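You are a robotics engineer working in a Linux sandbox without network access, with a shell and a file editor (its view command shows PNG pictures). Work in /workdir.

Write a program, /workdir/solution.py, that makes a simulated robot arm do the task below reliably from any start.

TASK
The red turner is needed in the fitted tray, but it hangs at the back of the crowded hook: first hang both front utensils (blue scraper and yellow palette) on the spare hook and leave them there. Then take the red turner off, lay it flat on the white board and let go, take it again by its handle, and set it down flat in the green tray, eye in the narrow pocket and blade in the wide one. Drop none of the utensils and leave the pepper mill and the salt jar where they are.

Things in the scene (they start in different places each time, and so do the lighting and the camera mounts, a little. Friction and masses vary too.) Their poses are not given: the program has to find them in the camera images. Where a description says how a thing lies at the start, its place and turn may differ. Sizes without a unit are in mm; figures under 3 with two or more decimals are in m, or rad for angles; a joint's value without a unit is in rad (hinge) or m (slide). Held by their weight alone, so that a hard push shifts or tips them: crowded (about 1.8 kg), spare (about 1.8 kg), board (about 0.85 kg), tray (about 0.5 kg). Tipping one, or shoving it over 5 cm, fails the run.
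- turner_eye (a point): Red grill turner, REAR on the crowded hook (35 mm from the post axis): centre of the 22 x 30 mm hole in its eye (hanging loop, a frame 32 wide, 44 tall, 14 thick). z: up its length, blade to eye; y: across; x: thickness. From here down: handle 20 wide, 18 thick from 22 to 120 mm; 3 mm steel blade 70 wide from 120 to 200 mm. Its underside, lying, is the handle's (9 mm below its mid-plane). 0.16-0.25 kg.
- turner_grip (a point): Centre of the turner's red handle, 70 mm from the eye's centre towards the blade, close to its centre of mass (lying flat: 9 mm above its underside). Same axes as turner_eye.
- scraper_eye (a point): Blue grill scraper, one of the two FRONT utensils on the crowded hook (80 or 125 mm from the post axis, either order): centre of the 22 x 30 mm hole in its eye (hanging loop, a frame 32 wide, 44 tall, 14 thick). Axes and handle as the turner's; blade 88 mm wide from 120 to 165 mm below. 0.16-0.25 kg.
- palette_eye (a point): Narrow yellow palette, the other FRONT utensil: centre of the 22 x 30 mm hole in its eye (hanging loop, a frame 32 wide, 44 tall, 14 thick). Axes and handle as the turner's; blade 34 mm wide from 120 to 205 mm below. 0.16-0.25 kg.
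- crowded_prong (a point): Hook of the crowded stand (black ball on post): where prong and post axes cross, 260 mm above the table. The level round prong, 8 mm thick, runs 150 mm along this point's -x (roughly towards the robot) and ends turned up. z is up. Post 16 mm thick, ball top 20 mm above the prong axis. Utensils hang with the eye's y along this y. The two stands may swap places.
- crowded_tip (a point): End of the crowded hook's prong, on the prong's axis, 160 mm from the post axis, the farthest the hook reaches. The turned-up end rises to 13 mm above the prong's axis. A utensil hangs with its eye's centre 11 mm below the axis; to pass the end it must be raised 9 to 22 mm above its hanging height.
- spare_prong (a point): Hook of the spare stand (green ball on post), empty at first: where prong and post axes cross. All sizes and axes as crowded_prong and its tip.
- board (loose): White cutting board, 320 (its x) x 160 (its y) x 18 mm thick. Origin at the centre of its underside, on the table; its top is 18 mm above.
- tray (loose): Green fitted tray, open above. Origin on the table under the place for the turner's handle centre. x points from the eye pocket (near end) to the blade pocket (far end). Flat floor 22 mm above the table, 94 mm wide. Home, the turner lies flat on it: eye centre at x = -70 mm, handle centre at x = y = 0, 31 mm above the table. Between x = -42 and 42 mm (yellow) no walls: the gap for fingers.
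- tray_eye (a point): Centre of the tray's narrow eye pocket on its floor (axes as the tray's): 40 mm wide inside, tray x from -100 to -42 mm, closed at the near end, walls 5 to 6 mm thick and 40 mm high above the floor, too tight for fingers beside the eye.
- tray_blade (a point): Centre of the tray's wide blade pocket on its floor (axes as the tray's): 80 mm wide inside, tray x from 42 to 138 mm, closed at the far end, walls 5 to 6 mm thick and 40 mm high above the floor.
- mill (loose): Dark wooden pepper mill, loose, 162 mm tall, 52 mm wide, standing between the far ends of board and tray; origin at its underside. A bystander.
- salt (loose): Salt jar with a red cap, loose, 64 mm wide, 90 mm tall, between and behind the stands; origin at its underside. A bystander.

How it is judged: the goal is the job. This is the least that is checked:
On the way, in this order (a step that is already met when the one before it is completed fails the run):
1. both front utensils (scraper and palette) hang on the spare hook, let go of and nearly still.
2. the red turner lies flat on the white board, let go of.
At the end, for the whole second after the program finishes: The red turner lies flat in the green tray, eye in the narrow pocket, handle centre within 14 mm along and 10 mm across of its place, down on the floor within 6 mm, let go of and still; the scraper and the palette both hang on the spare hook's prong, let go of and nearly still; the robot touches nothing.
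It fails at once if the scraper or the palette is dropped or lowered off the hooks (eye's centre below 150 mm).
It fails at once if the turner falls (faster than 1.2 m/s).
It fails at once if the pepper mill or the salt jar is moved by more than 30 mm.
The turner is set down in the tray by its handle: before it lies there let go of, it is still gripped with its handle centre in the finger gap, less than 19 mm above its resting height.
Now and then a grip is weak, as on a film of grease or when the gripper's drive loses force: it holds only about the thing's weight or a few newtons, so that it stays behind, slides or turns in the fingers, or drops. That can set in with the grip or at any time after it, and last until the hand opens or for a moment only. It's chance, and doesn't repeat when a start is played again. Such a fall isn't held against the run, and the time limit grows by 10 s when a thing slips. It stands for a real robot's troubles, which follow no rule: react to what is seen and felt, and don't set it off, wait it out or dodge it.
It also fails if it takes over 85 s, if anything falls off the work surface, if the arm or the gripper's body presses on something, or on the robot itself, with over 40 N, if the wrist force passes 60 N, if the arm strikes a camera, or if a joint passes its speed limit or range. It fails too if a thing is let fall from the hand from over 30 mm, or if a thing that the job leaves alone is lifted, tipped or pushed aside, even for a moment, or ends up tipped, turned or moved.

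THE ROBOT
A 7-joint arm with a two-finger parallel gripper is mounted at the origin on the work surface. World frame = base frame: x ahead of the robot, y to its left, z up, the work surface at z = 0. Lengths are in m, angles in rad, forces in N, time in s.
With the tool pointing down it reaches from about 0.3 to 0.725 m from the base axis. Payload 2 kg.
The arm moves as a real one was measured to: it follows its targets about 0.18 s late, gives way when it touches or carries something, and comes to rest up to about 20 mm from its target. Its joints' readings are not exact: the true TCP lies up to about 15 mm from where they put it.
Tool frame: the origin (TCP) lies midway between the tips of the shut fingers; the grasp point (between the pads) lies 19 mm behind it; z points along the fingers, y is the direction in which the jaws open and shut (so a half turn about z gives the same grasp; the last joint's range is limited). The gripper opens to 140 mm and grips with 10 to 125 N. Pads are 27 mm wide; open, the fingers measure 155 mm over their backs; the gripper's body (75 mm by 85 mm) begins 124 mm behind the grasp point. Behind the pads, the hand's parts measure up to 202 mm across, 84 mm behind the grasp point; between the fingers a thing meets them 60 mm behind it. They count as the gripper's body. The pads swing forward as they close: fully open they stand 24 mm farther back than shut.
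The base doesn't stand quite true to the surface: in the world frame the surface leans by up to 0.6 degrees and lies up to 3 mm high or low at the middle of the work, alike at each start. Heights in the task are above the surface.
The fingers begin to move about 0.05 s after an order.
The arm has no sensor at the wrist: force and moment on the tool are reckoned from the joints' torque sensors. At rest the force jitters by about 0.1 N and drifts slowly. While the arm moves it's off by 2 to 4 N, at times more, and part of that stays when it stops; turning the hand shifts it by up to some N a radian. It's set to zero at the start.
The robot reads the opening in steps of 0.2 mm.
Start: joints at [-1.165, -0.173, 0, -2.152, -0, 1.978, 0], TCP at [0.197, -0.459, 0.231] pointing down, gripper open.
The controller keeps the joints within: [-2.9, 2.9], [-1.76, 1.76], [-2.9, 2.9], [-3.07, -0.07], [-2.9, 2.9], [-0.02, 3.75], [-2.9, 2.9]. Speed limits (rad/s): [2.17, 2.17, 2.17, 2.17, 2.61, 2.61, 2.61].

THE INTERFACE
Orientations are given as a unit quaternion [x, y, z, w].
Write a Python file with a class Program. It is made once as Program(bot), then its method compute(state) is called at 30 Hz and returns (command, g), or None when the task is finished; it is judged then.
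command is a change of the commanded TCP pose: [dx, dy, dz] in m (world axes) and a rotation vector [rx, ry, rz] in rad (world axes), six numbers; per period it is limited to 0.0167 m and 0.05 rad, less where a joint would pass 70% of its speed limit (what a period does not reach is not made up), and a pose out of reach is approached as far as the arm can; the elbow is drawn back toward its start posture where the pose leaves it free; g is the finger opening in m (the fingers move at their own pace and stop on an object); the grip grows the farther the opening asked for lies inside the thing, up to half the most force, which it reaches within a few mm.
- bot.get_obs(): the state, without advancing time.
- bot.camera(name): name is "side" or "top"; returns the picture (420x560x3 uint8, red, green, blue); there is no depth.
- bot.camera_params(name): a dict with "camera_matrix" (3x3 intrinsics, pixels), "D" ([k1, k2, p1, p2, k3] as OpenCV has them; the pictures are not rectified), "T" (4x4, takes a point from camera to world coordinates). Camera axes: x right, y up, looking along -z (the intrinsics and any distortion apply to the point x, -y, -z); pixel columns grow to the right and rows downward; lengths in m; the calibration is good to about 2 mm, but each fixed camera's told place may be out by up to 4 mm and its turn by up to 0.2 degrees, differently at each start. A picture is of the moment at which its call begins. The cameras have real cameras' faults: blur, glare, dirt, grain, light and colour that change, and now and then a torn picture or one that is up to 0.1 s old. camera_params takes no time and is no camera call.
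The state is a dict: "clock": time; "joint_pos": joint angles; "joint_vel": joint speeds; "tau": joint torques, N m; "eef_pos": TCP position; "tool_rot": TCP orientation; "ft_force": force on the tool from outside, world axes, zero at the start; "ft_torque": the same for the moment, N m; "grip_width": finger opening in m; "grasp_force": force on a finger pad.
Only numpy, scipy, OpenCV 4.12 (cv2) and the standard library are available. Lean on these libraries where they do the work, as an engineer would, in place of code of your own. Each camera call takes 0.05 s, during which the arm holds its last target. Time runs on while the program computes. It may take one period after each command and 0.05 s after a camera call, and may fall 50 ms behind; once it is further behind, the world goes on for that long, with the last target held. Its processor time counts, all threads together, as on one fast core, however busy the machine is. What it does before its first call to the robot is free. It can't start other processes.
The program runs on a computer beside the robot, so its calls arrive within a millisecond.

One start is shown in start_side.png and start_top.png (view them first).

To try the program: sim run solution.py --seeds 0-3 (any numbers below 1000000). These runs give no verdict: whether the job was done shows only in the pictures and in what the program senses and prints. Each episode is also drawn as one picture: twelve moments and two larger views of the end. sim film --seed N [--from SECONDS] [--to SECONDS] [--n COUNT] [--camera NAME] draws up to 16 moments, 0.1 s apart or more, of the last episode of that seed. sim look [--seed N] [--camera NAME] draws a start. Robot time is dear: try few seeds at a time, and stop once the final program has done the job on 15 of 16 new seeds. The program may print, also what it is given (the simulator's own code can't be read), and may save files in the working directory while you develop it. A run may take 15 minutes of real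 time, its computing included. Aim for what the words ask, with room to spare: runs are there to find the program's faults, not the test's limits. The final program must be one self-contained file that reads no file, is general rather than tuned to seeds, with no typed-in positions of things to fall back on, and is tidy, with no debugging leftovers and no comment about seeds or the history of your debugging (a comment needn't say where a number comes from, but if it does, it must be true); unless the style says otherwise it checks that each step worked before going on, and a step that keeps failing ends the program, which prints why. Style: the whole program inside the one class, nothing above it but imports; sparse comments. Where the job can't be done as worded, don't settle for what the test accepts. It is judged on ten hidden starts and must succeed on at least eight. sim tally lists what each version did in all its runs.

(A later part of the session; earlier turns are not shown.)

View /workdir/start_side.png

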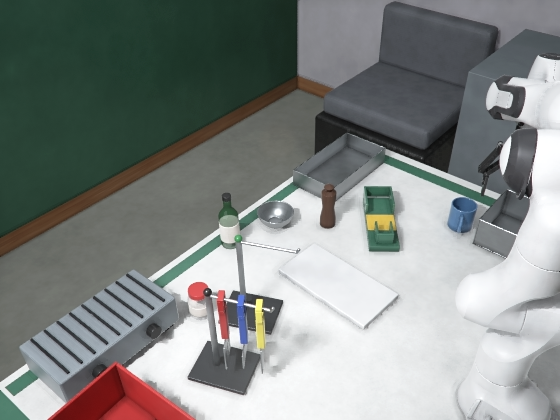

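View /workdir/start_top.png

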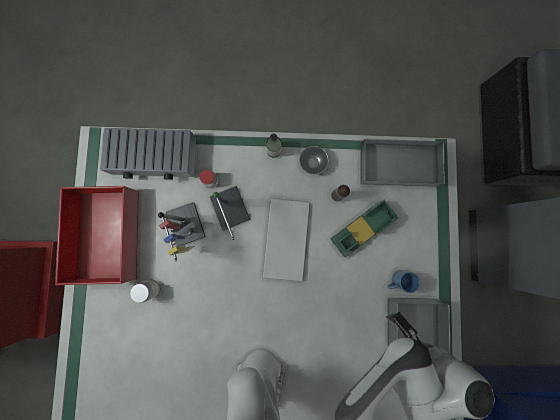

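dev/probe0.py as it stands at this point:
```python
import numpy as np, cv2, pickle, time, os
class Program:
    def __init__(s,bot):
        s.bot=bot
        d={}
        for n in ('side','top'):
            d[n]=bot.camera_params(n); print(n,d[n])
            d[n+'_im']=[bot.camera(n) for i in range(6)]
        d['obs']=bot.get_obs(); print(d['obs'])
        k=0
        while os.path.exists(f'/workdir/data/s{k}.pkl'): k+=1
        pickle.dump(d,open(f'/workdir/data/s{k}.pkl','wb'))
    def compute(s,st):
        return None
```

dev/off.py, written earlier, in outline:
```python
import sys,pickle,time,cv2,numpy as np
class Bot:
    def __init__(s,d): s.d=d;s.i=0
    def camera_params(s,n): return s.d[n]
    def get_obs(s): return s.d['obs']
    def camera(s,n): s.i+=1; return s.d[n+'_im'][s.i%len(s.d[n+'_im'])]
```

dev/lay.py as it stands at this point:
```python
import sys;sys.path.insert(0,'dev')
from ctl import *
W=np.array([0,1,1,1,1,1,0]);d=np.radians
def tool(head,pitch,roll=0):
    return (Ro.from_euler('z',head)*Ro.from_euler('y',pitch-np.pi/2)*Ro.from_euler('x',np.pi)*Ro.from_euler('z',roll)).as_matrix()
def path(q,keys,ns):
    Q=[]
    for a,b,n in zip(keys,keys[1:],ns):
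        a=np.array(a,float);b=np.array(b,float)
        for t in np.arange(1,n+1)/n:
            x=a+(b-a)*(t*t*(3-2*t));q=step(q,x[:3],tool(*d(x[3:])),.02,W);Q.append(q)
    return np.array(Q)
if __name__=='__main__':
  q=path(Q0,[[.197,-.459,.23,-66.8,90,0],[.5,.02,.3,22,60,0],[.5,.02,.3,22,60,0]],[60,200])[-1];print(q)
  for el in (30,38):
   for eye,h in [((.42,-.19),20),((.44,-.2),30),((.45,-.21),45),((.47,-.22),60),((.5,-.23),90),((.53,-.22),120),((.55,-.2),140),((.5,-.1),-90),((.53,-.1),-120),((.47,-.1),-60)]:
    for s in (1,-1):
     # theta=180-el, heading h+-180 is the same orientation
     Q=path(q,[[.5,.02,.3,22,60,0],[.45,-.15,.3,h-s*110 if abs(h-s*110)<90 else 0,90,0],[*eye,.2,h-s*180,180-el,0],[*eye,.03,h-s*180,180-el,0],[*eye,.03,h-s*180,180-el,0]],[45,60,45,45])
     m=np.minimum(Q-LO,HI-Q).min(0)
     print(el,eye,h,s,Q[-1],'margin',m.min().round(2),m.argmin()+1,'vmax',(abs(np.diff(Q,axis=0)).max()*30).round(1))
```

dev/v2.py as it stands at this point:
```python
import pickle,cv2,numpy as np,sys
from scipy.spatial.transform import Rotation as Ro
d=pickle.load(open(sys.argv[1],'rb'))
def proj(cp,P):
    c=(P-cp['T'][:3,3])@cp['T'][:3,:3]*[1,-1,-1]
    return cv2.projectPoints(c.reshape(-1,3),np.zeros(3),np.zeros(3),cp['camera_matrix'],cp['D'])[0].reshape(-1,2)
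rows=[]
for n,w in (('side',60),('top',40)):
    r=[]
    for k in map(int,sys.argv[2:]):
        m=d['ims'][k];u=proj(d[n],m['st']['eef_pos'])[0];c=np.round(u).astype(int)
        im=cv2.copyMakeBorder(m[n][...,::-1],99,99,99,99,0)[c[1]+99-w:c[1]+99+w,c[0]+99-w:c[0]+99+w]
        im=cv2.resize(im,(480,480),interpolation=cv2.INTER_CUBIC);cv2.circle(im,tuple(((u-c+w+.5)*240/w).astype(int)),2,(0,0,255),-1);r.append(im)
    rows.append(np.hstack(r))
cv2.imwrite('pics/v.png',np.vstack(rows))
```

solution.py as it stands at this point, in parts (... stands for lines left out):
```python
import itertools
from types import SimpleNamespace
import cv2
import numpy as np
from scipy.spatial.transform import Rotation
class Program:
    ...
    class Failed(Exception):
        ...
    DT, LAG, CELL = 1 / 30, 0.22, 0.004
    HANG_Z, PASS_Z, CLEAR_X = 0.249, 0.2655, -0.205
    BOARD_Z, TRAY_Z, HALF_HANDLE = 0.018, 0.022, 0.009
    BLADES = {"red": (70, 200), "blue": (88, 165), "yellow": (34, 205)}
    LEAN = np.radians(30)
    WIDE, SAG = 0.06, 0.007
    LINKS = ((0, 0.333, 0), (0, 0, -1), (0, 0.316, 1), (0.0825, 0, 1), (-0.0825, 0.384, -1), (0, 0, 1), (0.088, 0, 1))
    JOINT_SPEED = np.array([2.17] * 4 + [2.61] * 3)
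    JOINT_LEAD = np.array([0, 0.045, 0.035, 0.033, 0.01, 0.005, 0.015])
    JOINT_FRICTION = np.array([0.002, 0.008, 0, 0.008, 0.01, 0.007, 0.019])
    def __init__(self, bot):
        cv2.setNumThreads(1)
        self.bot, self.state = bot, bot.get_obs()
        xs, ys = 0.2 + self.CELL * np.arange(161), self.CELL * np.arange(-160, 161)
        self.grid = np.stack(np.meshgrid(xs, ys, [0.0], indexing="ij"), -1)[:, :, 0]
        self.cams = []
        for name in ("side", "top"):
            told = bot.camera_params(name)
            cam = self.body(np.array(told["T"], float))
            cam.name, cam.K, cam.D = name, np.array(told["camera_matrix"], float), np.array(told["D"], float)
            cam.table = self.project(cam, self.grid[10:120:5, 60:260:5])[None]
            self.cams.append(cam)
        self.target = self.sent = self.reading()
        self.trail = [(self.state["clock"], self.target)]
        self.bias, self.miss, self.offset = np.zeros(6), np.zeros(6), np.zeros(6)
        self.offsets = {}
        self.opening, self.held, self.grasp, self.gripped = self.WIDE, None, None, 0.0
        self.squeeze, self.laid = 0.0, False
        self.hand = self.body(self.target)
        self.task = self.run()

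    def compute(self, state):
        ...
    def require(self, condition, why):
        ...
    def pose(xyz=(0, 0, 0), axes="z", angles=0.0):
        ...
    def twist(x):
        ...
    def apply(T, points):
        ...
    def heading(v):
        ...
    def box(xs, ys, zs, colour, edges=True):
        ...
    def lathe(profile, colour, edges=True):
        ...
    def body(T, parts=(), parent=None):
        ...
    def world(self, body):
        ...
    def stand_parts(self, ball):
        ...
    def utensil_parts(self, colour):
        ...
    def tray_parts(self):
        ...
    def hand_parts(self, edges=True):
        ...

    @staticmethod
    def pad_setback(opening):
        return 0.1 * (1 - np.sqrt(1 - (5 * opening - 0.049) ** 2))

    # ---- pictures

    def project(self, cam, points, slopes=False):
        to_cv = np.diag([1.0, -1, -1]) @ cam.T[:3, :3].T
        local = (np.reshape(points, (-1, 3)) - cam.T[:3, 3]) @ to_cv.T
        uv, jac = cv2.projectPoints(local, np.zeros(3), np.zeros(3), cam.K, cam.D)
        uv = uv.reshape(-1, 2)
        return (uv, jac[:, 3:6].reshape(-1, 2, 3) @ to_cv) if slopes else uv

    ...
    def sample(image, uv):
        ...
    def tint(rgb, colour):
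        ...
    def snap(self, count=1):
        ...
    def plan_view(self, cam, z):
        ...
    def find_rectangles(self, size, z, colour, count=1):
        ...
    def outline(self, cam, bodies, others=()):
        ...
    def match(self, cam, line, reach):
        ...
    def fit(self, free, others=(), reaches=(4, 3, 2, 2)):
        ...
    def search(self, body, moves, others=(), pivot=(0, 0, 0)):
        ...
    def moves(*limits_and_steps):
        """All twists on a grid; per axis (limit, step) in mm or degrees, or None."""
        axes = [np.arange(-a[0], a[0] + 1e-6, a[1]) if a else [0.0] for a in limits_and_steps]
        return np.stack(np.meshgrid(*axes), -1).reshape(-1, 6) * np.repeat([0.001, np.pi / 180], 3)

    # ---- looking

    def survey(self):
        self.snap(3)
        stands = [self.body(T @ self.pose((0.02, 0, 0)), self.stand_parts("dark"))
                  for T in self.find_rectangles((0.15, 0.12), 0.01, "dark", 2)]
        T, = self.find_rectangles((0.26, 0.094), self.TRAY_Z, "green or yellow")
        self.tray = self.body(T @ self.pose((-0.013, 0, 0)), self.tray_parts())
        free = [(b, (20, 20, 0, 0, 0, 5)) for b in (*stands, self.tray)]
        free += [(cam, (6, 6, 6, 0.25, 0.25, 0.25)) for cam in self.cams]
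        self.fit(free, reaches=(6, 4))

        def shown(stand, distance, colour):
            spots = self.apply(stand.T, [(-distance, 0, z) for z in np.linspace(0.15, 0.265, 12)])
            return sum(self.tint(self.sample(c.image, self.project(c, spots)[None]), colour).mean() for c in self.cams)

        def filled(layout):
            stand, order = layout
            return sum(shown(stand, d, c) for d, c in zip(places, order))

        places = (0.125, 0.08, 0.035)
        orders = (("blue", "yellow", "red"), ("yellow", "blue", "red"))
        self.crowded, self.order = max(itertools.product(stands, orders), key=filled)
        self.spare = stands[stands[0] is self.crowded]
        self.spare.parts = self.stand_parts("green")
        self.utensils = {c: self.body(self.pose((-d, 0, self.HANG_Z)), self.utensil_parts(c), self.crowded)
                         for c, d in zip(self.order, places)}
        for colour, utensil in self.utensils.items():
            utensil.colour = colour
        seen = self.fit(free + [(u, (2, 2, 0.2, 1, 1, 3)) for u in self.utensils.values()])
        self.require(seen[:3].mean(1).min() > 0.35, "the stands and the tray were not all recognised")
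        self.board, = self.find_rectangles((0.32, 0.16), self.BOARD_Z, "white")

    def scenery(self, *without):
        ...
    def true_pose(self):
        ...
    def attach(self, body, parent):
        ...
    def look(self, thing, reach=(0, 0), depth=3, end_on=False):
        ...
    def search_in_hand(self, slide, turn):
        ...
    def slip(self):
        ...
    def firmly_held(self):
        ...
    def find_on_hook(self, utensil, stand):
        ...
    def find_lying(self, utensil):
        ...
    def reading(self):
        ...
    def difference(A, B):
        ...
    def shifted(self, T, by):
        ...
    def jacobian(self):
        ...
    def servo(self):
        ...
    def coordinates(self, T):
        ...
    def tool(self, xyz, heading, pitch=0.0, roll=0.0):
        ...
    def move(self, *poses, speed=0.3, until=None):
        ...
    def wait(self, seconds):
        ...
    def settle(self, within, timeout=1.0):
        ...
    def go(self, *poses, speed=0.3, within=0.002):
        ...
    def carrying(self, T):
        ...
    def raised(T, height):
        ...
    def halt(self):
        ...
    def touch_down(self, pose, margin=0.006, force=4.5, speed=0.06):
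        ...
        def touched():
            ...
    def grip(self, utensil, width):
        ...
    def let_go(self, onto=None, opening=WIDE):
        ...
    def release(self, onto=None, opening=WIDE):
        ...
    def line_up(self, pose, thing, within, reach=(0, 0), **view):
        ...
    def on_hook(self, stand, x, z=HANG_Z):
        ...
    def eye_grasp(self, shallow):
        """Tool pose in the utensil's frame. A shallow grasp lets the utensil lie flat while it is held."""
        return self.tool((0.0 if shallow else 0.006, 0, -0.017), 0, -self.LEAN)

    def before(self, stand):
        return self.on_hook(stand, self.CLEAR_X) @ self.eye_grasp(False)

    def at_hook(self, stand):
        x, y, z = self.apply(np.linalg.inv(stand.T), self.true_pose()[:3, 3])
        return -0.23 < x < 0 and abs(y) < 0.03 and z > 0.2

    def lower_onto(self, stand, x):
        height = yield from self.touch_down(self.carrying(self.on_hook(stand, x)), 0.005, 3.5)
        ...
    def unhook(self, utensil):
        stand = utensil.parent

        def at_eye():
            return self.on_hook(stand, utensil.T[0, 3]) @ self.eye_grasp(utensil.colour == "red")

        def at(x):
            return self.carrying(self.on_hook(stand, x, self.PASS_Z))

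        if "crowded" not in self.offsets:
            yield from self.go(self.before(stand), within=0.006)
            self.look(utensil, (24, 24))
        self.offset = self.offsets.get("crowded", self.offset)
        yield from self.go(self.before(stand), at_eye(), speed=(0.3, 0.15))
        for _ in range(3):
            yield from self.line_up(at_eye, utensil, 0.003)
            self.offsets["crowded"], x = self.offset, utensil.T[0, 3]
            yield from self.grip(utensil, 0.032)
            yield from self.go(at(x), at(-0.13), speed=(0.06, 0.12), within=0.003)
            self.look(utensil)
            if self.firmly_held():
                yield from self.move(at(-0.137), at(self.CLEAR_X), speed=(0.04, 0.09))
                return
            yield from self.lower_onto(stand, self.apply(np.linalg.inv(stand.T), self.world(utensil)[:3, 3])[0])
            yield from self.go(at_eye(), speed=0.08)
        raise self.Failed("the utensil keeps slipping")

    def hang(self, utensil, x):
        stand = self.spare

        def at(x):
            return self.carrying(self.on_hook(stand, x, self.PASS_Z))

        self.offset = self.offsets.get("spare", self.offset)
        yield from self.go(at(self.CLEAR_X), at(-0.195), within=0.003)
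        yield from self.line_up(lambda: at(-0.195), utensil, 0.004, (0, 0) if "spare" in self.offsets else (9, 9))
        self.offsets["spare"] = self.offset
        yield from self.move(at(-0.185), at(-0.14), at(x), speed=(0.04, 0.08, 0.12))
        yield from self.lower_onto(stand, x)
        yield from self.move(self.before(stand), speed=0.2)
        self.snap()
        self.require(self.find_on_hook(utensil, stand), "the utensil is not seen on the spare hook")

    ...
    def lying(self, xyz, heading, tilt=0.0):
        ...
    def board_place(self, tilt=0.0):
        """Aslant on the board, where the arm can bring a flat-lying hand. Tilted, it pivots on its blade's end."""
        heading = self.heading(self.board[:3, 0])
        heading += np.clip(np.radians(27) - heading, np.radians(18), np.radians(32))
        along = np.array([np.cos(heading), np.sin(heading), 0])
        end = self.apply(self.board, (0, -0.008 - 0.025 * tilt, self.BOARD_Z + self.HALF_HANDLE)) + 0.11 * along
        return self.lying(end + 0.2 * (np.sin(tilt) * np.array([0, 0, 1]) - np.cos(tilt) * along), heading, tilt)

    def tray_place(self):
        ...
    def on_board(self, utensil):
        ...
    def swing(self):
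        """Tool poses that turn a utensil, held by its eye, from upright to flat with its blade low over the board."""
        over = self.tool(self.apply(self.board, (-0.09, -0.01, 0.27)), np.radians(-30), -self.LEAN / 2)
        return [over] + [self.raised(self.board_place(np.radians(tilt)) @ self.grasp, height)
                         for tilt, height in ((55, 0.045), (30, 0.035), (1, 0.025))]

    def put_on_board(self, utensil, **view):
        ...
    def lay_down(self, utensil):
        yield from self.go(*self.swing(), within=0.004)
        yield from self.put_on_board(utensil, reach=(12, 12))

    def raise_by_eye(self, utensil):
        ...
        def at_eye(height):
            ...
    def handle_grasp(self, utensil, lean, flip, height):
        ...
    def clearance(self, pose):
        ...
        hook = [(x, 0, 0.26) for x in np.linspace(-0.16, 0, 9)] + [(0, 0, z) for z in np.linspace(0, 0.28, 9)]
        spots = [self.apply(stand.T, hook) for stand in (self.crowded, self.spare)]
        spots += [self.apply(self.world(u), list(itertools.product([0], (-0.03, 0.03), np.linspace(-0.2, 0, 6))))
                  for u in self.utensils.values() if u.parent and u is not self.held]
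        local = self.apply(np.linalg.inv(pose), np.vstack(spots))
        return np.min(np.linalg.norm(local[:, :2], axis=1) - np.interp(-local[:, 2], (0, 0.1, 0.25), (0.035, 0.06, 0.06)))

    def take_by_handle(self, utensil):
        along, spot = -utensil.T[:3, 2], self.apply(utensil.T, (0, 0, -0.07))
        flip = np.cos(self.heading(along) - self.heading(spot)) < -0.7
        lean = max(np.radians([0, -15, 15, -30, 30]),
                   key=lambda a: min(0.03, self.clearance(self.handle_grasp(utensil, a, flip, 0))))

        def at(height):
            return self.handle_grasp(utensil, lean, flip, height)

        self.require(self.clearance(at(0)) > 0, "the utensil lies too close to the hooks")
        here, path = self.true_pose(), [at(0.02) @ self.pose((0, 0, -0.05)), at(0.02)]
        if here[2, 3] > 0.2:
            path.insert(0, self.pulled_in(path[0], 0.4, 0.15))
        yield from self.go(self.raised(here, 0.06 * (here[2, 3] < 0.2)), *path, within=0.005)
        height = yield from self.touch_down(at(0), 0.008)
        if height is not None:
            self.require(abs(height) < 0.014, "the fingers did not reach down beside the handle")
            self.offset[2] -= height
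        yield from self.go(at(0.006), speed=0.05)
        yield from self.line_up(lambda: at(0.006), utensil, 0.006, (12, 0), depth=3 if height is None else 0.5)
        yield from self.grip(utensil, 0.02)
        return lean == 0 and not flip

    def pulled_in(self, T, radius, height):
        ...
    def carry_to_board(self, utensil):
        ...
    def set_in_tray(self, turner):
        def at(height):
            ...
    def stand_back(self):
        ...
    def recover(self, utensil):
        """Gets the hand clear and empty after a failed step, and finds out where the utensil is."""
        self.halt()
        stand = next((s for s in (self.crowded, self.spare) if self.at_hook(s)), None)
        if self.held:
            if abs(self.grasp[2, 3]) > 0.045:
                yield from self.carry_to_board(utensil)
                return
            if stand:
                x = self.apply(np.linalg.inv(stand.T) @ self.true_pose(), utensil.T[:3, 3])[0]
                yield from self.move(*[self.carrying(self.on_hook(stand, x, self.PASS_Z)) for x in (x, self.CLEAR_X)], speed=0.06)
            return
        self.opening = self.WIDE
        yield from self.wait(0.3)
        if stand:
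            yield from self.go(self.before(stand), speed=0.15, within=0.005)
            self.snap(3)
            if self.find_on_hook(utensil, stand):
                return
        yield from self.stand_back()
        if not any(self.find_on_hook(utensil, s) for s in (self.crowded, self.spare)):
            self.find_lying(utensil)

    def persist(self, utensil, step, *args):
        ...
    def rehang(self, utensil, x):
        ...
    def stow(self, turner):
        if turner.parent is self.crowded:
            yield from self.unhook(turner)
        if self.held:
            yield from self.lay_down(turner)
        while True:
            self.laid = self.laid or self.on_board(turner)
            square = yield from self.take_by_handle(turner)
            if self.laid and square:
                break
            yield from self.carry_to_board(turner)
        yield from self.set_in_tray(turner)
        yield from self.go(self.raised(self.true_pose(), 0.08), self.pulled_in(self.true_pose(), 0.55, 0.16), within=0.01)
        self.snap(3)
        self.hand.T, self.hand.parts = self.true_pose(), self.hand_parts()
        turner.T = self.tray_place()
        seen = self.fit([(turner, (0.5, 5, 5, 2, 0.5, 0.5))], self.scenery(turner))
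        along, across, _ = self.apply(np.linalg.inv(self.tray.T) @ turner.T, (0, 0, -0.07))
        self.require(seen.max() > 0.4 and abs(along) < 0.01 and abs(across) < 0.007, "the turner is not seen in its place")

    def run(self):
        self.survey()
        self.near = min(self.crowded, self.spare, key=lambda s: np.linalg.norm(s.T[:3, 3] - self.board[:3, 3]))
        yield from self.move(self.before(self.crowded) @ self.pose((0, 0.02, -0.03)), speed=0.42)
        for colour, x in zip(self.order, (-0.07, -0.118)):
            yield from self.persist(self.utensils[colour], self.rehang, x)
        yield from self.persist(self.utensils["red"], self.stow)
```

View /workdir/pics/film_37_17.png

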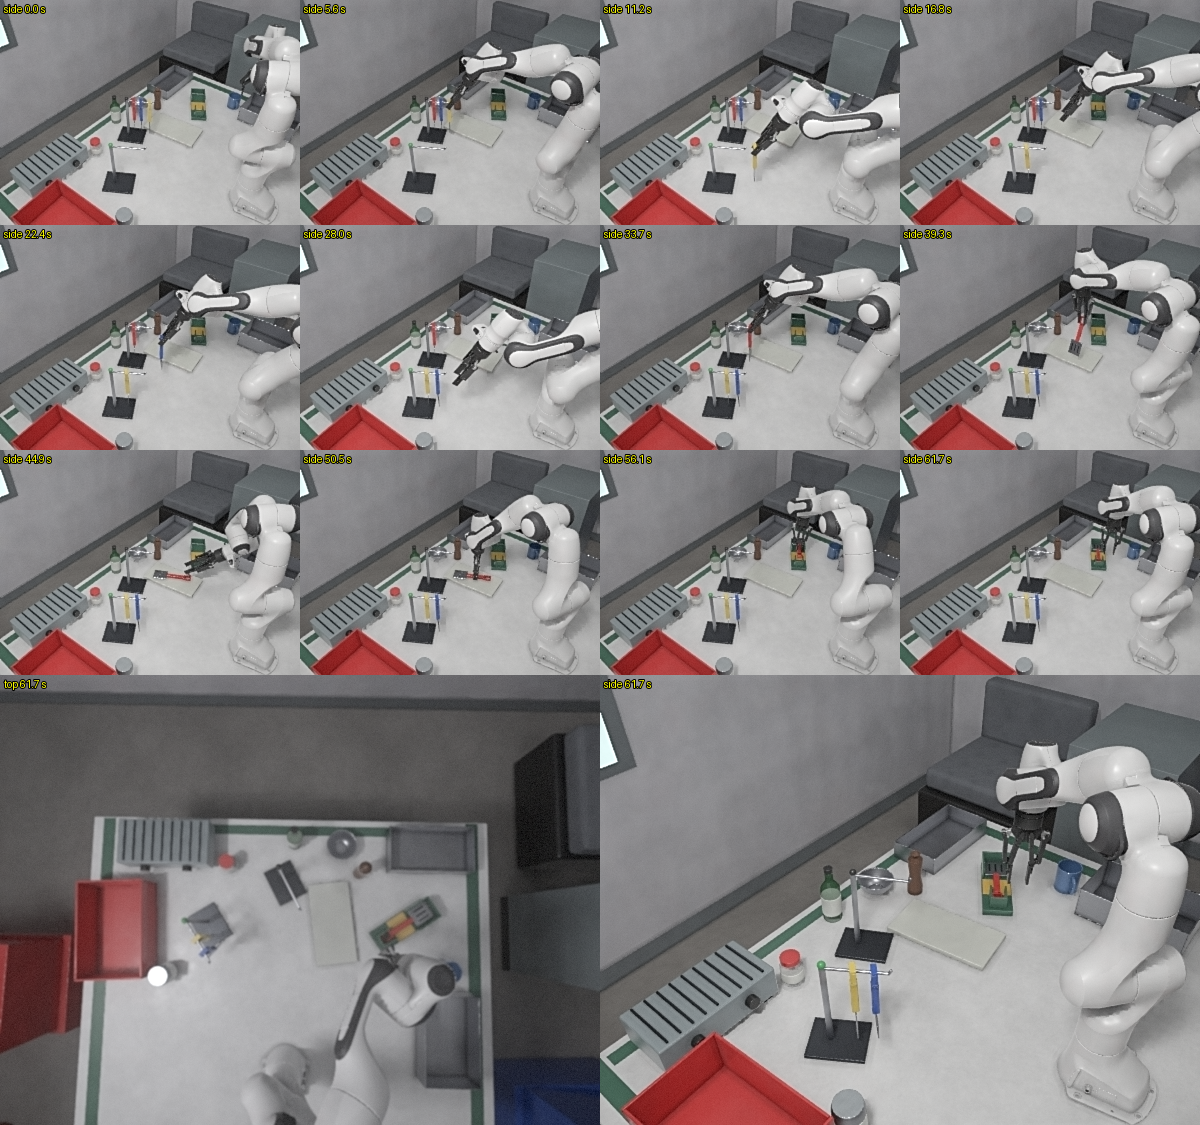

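```bash
cd /workdir; python3 - <<'E'
s=open('solution.py').read()
def rep(a,b):
    global s
    assert s.count(a)==1,(s.count(a),a)
    s=s.replace(a,b)
def between(a,b,new):
    global s
    i=s.index(a);j=s.index(b,i) if b else len(s);s=s[:i]+new+s[j:]
between("        self.cams = []\n","        self.target = self.sent",'        self.cams = [self.camera(name) for name in ("side", "top")]\n')
rep('''    def project(self, cam''','''    def camera(self, name):
        told = self.bot.camera_params(name)
        cam = self.body(np.array(told["T"], float))
        cam.name, cam.K, cam.D = name, np.array(told["camera_matrix"], float), np.array(told["D"], float)
        cam.told, cam.table = cam.T, self.project(cam, self.grid[10:120:5, 60:260:5])[None]
        return cam

    def project(self, cam''')
rep('''    def survey(self):
        self.snap(3)
''','''    def survey(self):
        """Finds the stands, the utensils, the tray and the board, and brings the two cameras into agreement."""
        for cam in self.cams:
            cam.T = cam.told
        self.snap(3)
''')
rep('''(0.32, 0.16), self.BOARD_Z, "white")
''','''(0.32, 0.16), self.BOARD_Z, "white")
        self.near = min(stands, key=lambda s: np.linalg.norm(s.T[:3, 3] - self.board[:3, 3]))
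''')
rep('''        yield from self.go(*self.swing(), within=0.004)
''','''        yield from self.go(*self.swing()[0 if self.true_pose()[2, 3] > 0.15 else -1:], within=0.004)
''')
rep('''        if height is not None:
            self.require(abs(height) < 0.014, "the fingers did not reach down beside the handle")
''','''        flat = height is not None and height > -0.006
        if flat:
            self.require(height < 0.012, "the fingers did not reach down beside the handle")
''')
rep("depth=3 if height is None else 0.5","depth=0.5 if flat else 1.5")
rep('''    def take_by_handle(self, utensil):
''','''    def take_by_handle(self, utensil):
        """Picks a lying utensil up, leaning the hand clear of the hooks. Says whether the grasp suits the tray."""
''')
between("        while True:","        yield from self.set_in_tray",'''        self.laid = self.laid or self.on_board(turner)
        if not ((yield from self.take_by_handle(turner)) and self.laid):
            yield from self.carry_to_board(turner)
            self.laid = True
            self.require((yield from self.take_by_handle(turner)), "no room to take the turner squarely")
''')
between("    def run(self):","        yield from self.move(self.before(self.crowded) @",'''    def run(self):
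        for tries_left in (3, 2, 1, 0):
            try:
                self.survey()
                break
            except self.Failed:
                if not tries_left:
                    raise
                yield from self.wait(0.5)
''')
rep('"""Gets the hand clear and empty after a failed step, and finds out where the utensil is."""','"""After a failed step: backs a held utensil off or sets it on the board, or looks for a lost one."""')
open('solution.py','w').write(s)
E
mkdir -p data/st; cat > dev/probe0.py <<'E'
import pickle
class Program:
    def __init__(s,bot):
        d={}
        for n in ('side','top'):
            d[n]=bot.camera_params(n); d[n+'_im']=[bot.camera(n) for i in range(3)]
        d['obs']=bot.get_obs()
        pickle.dump(d,open('/workdir/data/st/%.5f.pkl'%d['side']['T'][2,3],'wb'))
    def compute(s,st):
        return None
E
sim run dev/probe0.py --seeds 100-147 | grep -c ran
cat > dev/surv.py <<'E'
from off import *
import solution,glob
T=[];torn=[]
for i,f in enumerate(sorted(glob.glob('data/st/*.pkl'))):
    d=pickle.load(open(f,'rb'));P=solution.Program(Bot(d));S=[]
    fit=P.fit;P.fit=lambda *a,**k:(S.append(fit(*a,**k)),S[-1])[1]
    try:P.survey()
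    except Exception as e:print(i,'FAIL',e);continue
    for n in ('side','top'):
        ims=np.array([cv2.GaussianBlur(x[...,1].astype(np.float32)/x[...,1].mean(),(0,0),1) for x in d[n+'_im']]);e=(np.abs(ims-np.median(ims,0))>.15).mean((1,2))
        torn+=[(i,n,k,round(float(x),3)) for k,x in enumerate(e) if x>.002]
    q=S[-1];b=P.body(P.board,[P.box((-160,160),(-80,80),(0,18),'dark')])
    print(i,P.order[0][0],q[:3].min().round(2),q[5:].min(0),P.board[:2,3],round(np.degrees(P.heading(P.board[:,0]))),end=' | ' if i%3<2 else '\n')
    im=draw(P,P.cams[1],[P.crowded,P.spare,P.tray,b],np.s_[150:310,125:435],1);cv2.putText(im,f'{i} {P.order[0]}',(3,155),0,.45,(0,0,200));T.append(im)
print(torn)
while len(T)%6:T.append(T[0]*0)
cv2.imwrite('pics/v.png',np.vstack([np.hstack(T[i:i+6]) for i in range(0,len(T),6)]))
E
OMP_NUM_THREADS=1 python3 dev/surv.py
```

View /workdir/pics/v.png

```text
48
0 y 0.86 [0.79 0.83] [ 0.58 -0.11] -3 | 1 y 0.92 [0.88 0.77] [ 0.59 -0.15] 3 | 2 b 0.91 [0.88 0.76] [ 0.6  -0.19] 0
3 y 0.88 [0.9  0.82] [ 0.52 -0.12] 0 | 4 b 0.82 [0.9  0.93] [ 0.48 -0.16] 6 | 5 b 0.85 [0.89 0.82] [ 0.58 -0.14] -6
6 y 0.72 [0.89 0.81] [ 0.57 -0.13] 9 | 7 b 0.91 [0.97 0.87] [ 0.57 -0.13] 6 | 8 b 0.88 [0.97 0.68] [ 0.6  -0.15] 3
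9 b 0.79 [0.92 0.76] [ 0.54 -0.13] 9 | 10 b 0.91 [0.93 0.8 ] [ 0.59 -0.12] 3 | 11 y 0.89 [0.95 0.68] [ 0.53 -0.14] 3
12 b 0.81 [0.96 0.85] [ 0.49 -0.12] 6 | 13 b 0.83 [0.97 0.76] [ 0.61 -0.13] -6 | 14 b 0.87 [0.95 0.86] [ 0.51 -0.14] -6
15 y 0.93 [0.93 0.85] [ 0.56 -0.1 ] 6 | 16 b 0.78 [0.95 0.83] [ 0.52 -0.15] 6 | 17 y 0.87 [0.85 0.78] [ 0.49 -0.1 ] -6
18 y 0.8 [0.94 0.73] [ 0.58 -0.12] -3 | 19 b 0.88 [0.92 0.75] [ 0.56 -0.16] -9 | 20 b 0.72 [0.94 0.79] [ 0.48 -0.2 ] -3
21 b 0.8 [0.93 0.8 ] [ 0.58 -0.17] 6 | 22 b 0.89 [0.93 0.81] [ 0.54 -0.16] 0 | 23 b 0.9 [0.95 0.85] [ 0.54 -0.13] 3
24 y 0.76 [0.96 0.8 ] [ 0.62 -0.14] 0 | 25 y 0.83 [0.93 0.72] [ 0.62 -0.18] -6 | 26 y 0.8 [0.75 0.86] [ 0.56 -0.08] -3
27 y 0.85 [0.95 0.73] [ 0.5 -0.1] -6 | 28 b 0.83 [0.91 0.81] [ 0.58 -0.18] -3 | 29 y 0.84 [0.91 0.79] [ 0.51 -0.08] 3
30 b 0.89 [0.94 0.79] [ 0.62 -0.14] 6 | 31 b 0.59 [0.64 0.91] [ 0.56 -0.11] -6 | 32 b 0.9 [0.92 0.88] [ 0.54 -0.09] -3
33 y 0.69 [0.74 0.79] [ 0.48 -0.12] -9 | 34 y 0.86 [0.92 0.71] [ 0.54 -0.12] -3 | 35 y 0.78 [0.94 0.79] [ 0.52 -0.12] -9
36 b 0.84 [0.93 0.76] [ 0.52 -0.15] 9 | 37 y 0.86 [0.96 0.81] [ 0.6  -0.16] -3 | 38 b 0.71 [0.91 0.79] [ 0.52 -0.12] 3
39 y 0.86 [0.76 0.9 ] [ 0.48 -0.14] 6 | 40 b 0.88 [0.94 0.8 ] [ 0.55 -0.15] -9 | 41 y 0.85 [0.96 0.82] [ 0.49 -0.12] 3
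42 b 0.85 [0.95 0.79] [ 0.6  -0.16] -3 | 43 y 0.85 [0.92 0.78] [ 0.56 -0.18] 0 | 44 b 0.89 [0.93 0.85] [ 0.49 -0.08] -3
45 b 0.83 [0.89 0.79] [ 0.49 -0.15] 6 | 46 b 0.85 [0.95 0.78] [ 0.51 -0.09] 6 | 47 b 0.79 [0.96 0.71] [ 0.6  -0.14] -3
[(0, 'side', 1, 0.062), (0, 'side', 2, 0.032), (2, 'side', 0, 0.09), (2, 'side', 1, 0.466), (2, 'side', 2, 0.356), (5, 'side', 0, 0.005), (5, 'side', 1, 0.135), (5, 'side', 2, 0.071), (6, 'side', 1, 0.006), (15, 'side', 1, 0.131), (15, 'side', 2, 0.004), (16, 'side', 2, 0.005), (20, 'side', 2, 0.007), (21, 'top', 0, 0.122), (21, 'top', 1, 0.236), (21, 'top', 2, 0.018), (22, 'side', 1, 0.004), (23, 'side', 1, 0.008), (24, 'side', 2, 0.021), (25, 'side', 0, 0.014), (27, 'side', 0, 0.013), (28, 'side', 0, 0.051), (28, 'top', 0, 0.022), (28, 'top', 1, 0.09), (31, 'side', 0, 0.014), (34, 'side', 2, 0.033), (36, 'side', 1, 0.051), (37, 'side', 0, 0.056), (38, 'side', 1, 0.189), (38, 'side', 2, 0.068), (39, 'top', 0, 0.104), (39, 'top', 1, 0.241), (39, 'top', 2, 0.015), (41, 'side', 0, 0.009), (41, 'side', 2, 0.01), (44, 'side', 1, 0.003), (46, 'side', 2, 0.01), (46, 'top', 0, 0.172), (46, 'top', 1, 0.354), (46, 'top', 2, 0.034), (47, 'side', 0, 0.073)]
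```

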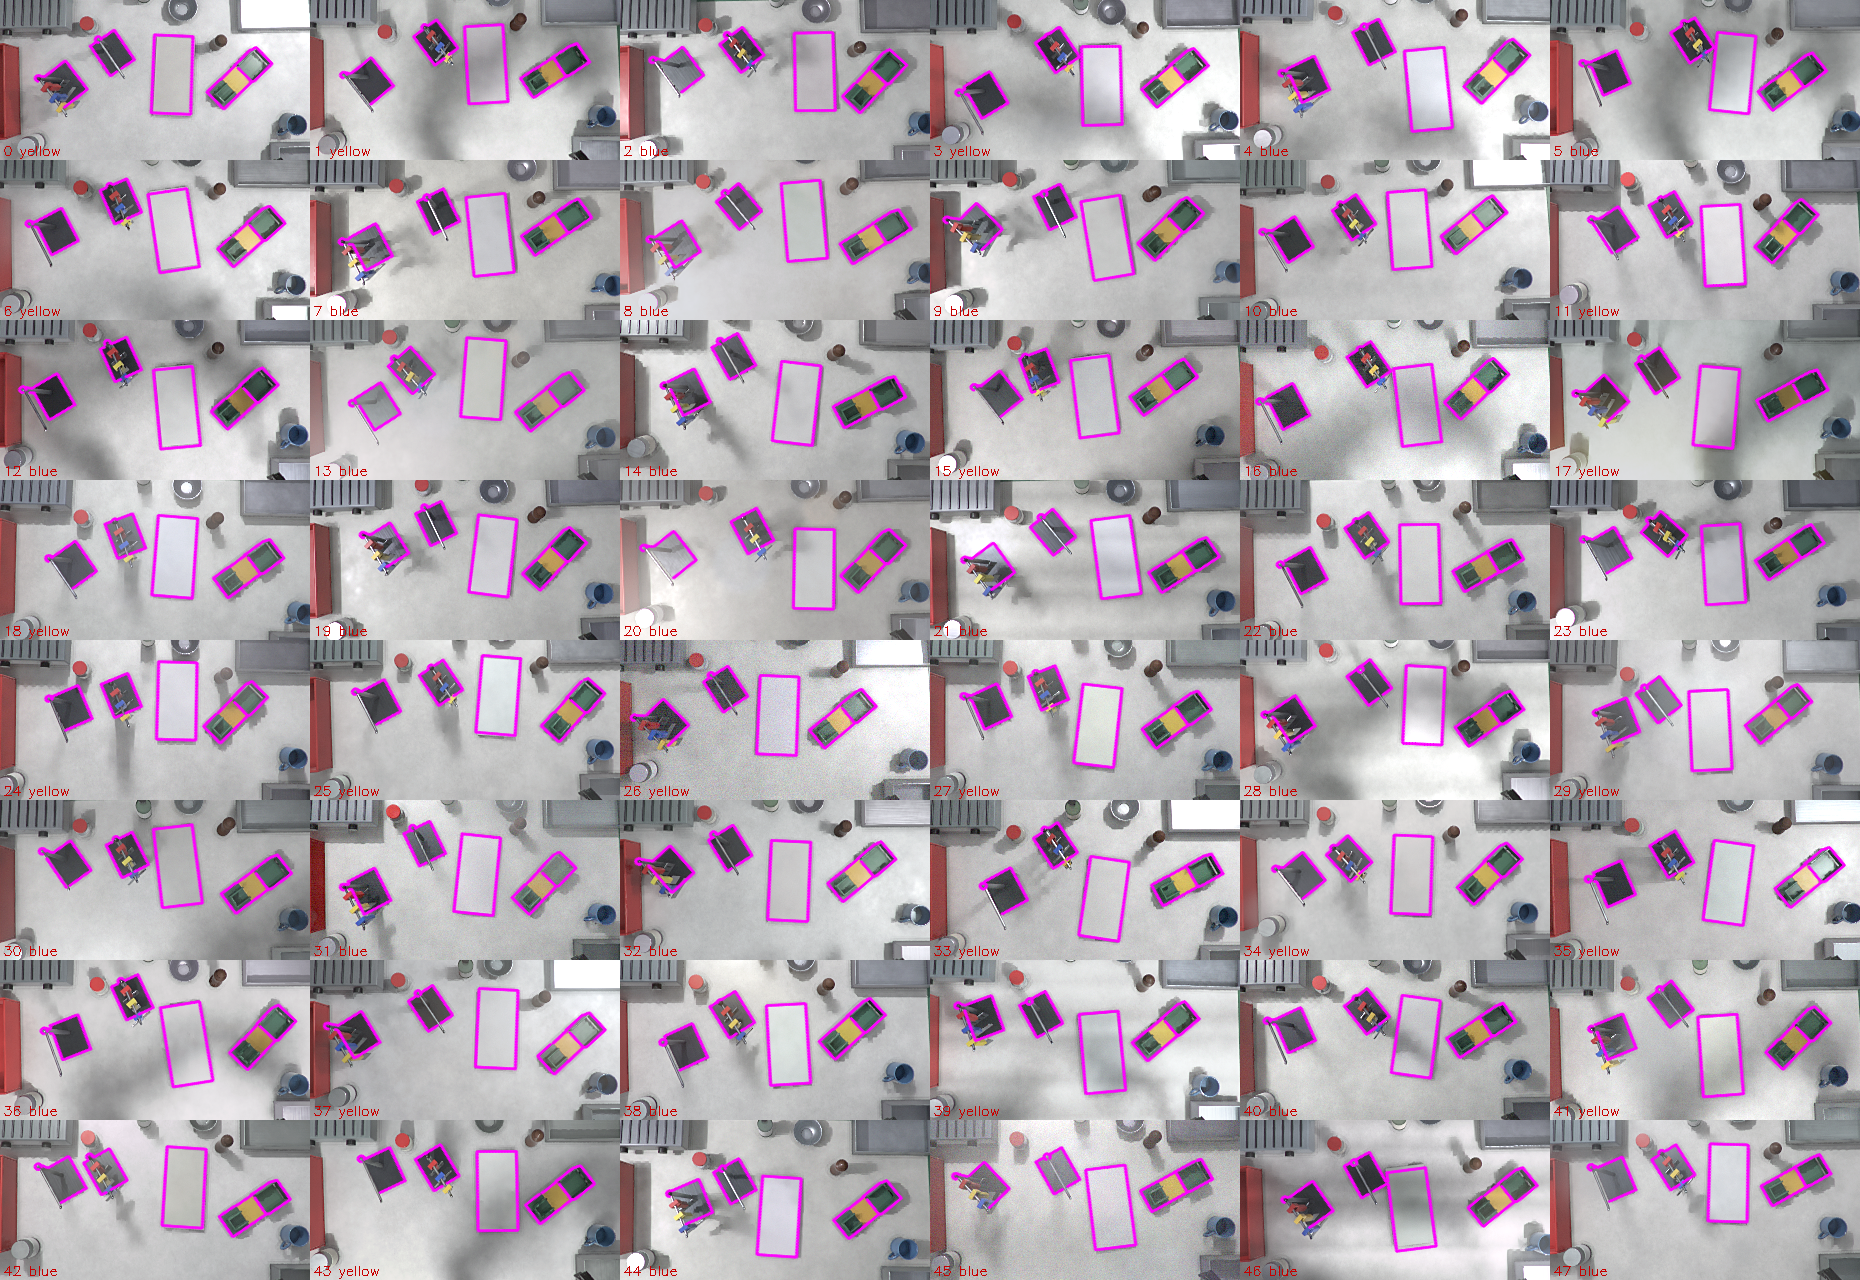

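```bash
cd /workdir; cat > dev/clr.py <<'E'
from off import *
import solution,glob
F=sorted(glob.glob('data/st/*.pkl'));R=[]
for i,f in enumerate(F):
    d=pickle.load(open(f,'rb'));P=solution.Program(Bot(d));P.survey();I=np.linalg.inv
    a,b=P.crowded,P.spare
    pr=lambda s:P.apply(s.T,[(x,0,.26) for x in np.linspace(-.16,0,17)])
    D=lambda A,B:np.linalg.norm(A[:,None,:2]-B[None,:,:2],axis=2).min()
    ends=[P.apply(s.T,[(-.205,0,0),(-.187,.025,0),(-.187,-.025,0)]) for s in(a,b)]
    line=np.vstack([ends[0]*(1-t)+ends[1]*t for t in np.linspace(0,1,80)])
    over=P.apply(P.board,(-.09,-.01,0));l2=np.array([ends[0][0]*(1-t)+over*t for t in np.linspace(0,1,80)])
    tipb=P.apply(I(P.board),pr(P.near)[0])
    R.append([D(pr(a),pr(b)),D(line,np.vstack([pr(a),pr(b)])),D(l2,pr(b)),tipb[1],np.linalg.norm(ends[0][0][:2]),np.linalg.norm(ends[1][0][:2]),np.linalg.norm(P.tray.T[:2,3]),np.linalg.norm(P.apply(a.T,(-.035,0,0))[:2])])
R=np.array(R)*1e3;print('hook-hook, fingers-tips, turner-spare, tip-board, r exits, r tray, r turner');print(R.min(0),R.argmin(0));print(R.max(0),R.argmax(0))
T=[]
for i,n in((2,'side'),(15,'side'),(47,'side'),(46,'top')):
    d=pickle.load(open(F[i],'rb'));T.append(np.hstack([x[130:400,:,::-1] for x in d[n+'_im']]))
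cv2.imwrite('pics/v.png',np.vstack(T))
E
OMP_NUM_THREADS=1 python3 dev/clr.py
```

View /workdir/pics/v.png

```text
hook-hook, fingers-tips, turner-spare, tip-board, r exits, r tray, r turner
[147.27  13.4   85.75  94.66 412.31 402.95 624.87 580.59] [15 23  9  5 31 33 26 31]
[373.11  28.88 400.56 247.86 564.87 556.16 718.08 703.88] [16 15  5 42  5 41 25  5]
```

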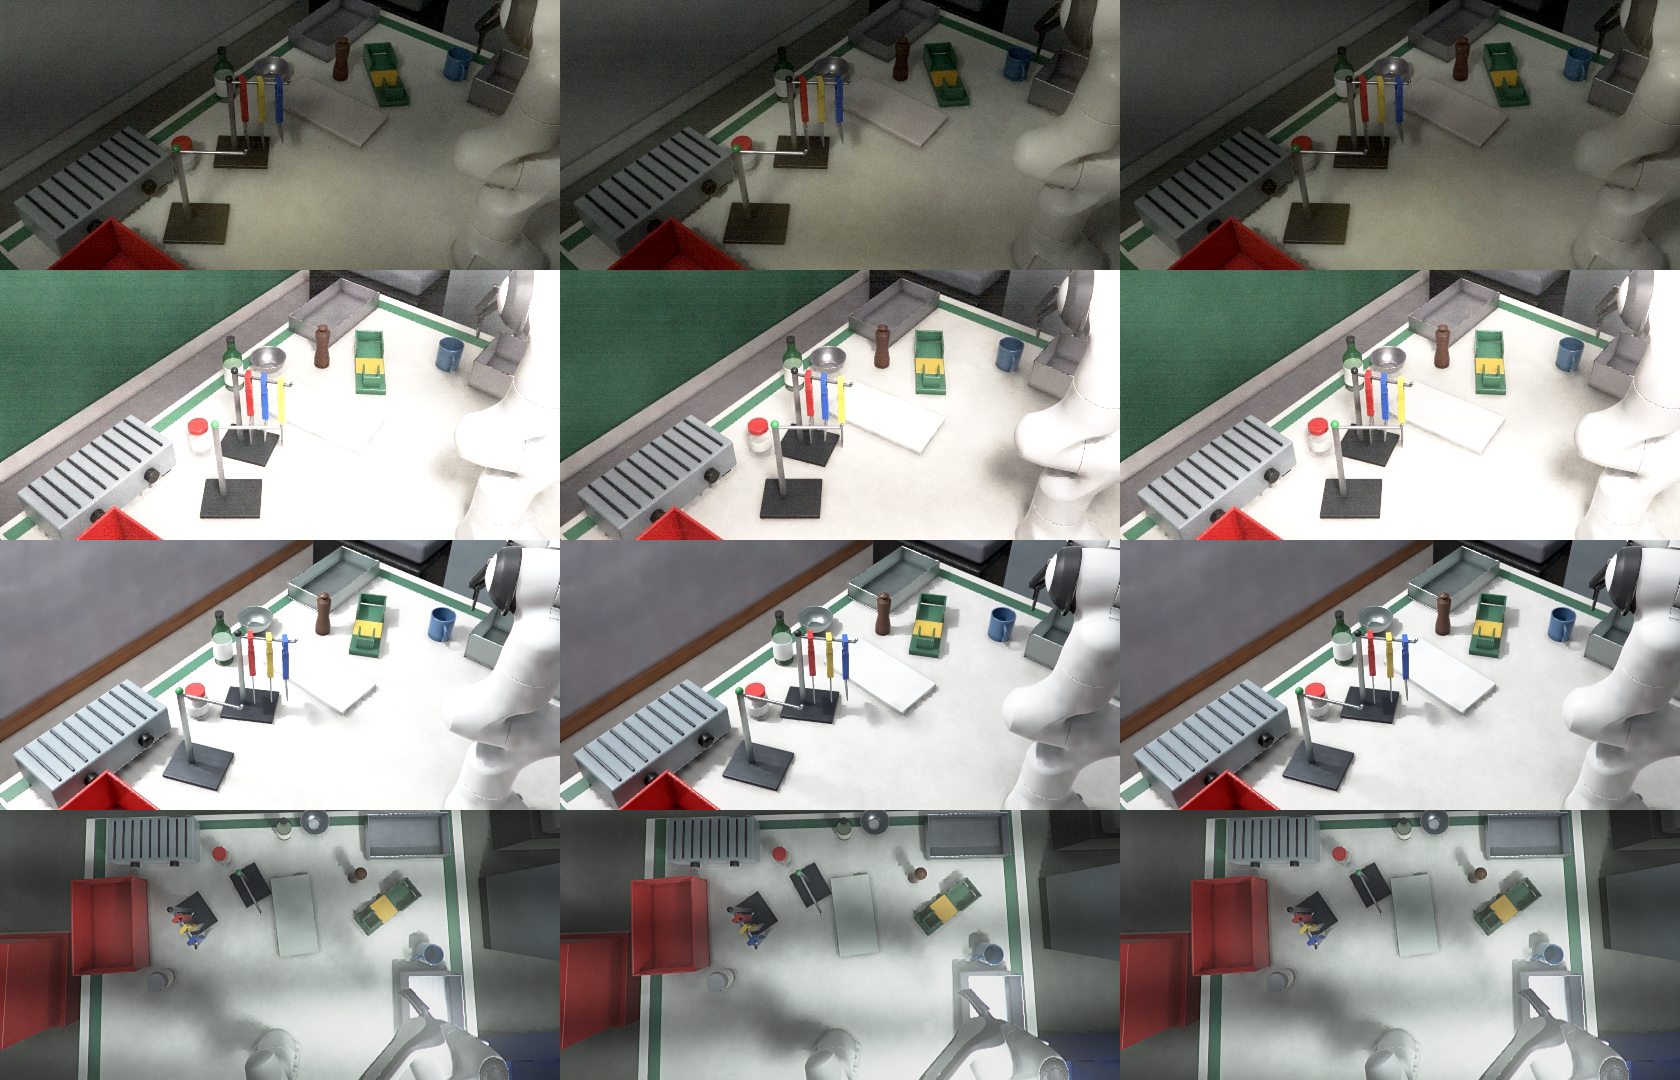

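```bash
cd /workdir; python3 - <<'E'
s=open('solution.py').read()
def rep(a,b):
    global s
    assert s.count(a)==1,(s.count(a),a)
    s=s.replace(a,b)
rep('''    def at_hook(self''','''    def crossing(self, pose):
        """Tool poses from here to pose that keep in front of both hooks' tips."""
        here, path = self.true_pose(), []
        for share in (0.25, 0.75):
            T = self.shifted(here, share * self.difference(pose, here))
            for stand in (self.crowded, self.spare):
                x, y, _ = self.apply(np.linalg.inv(stand.T), T[:3, 3])
                if abs(y) < 0.11:
                    T[:3, 3] -= max(0, x - self.CLEAR_X) * stand.T[:3, 0]
            path.append(T)
        return path + [pose]

    def at_hook(self''')
rep("self.go(self.before(stand), at_eye(), speed=(0.3, 0.15))","self.go(*self.crossing(self.before(stand)), at_eye(), speed=(0.3, 0.3, 0.25, 0.15))")
rep("self.go(at(self.CLEAR_X), at(-0.195), within=0.003)","self.go(*self.crossing(at(self.CLEAR_X)), at(-0.195), within=0.003)")
rep("-0.008 - 0.025 * tilt","-0.008 - 0.05 * tilt");rep("(-0.09, -0.01, 0.27)","(-0.09, -0.03, 0.27)")
open('solution.py','w').write(s)
E
cat > dev/q4.py <<'E'
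import sys;sys.path.insert(0,'dev');sys.path.insert(0,'.')
from lay import *
import glob,os
for th in (60,64):
  for r in (.39,.40,.41,.43):
    print(th,r,[path(Q0,[[.197,-.459,.23,-66.8,90,0],[.45,0,.26,10,th,0],[r*.82,r*.57,z,28,th,0],[r*.82,r*.57,z,28,th,0]],[60,40,40])[-1][3].round(3) for z in(.237,.253)])
F=sorted(glob.glob('data/st/*.pkl'));o=np.argsort(np.argsort([os.path.getmtime(f) for f in F]))
for i in (33,31,25,5,23,15,2):print(i,F[i],100+o[i])
E
python3 dev/q4.py
```

```text
60 0.39 [np.float64(-3.022), np.float64(-2.984)]
60 0.4 [np.float64(-3.002), np.float64(-2.965)]
60 0.41 [np.float64(-2.981), np.float64(-2.945)]
60 0.43 [np.float64(-2.937), np.float64(-2.903)]
64 0.39 [np.float64(-2.946), np.float64(-2.909)]
64 0.4 [np.float64(-2.926), np.float64(-2.889)]
64 0.41 [np.float64(-2.905), np.float64(-2.869)]
64 0.43 [np.float64(-2.86), np.float64(-2.826)]
33 data/st/1.21863.pkl 117
31 data/st/1.21480.pkl 123
25 data/st/1.21022.pkl 137
5 data/st/1.19430.pkl 113
23 data/st/1.20928.pkl 135
15 data/st/1.20362.pkl 103
2 data/st/1.19271.pkl 133
```

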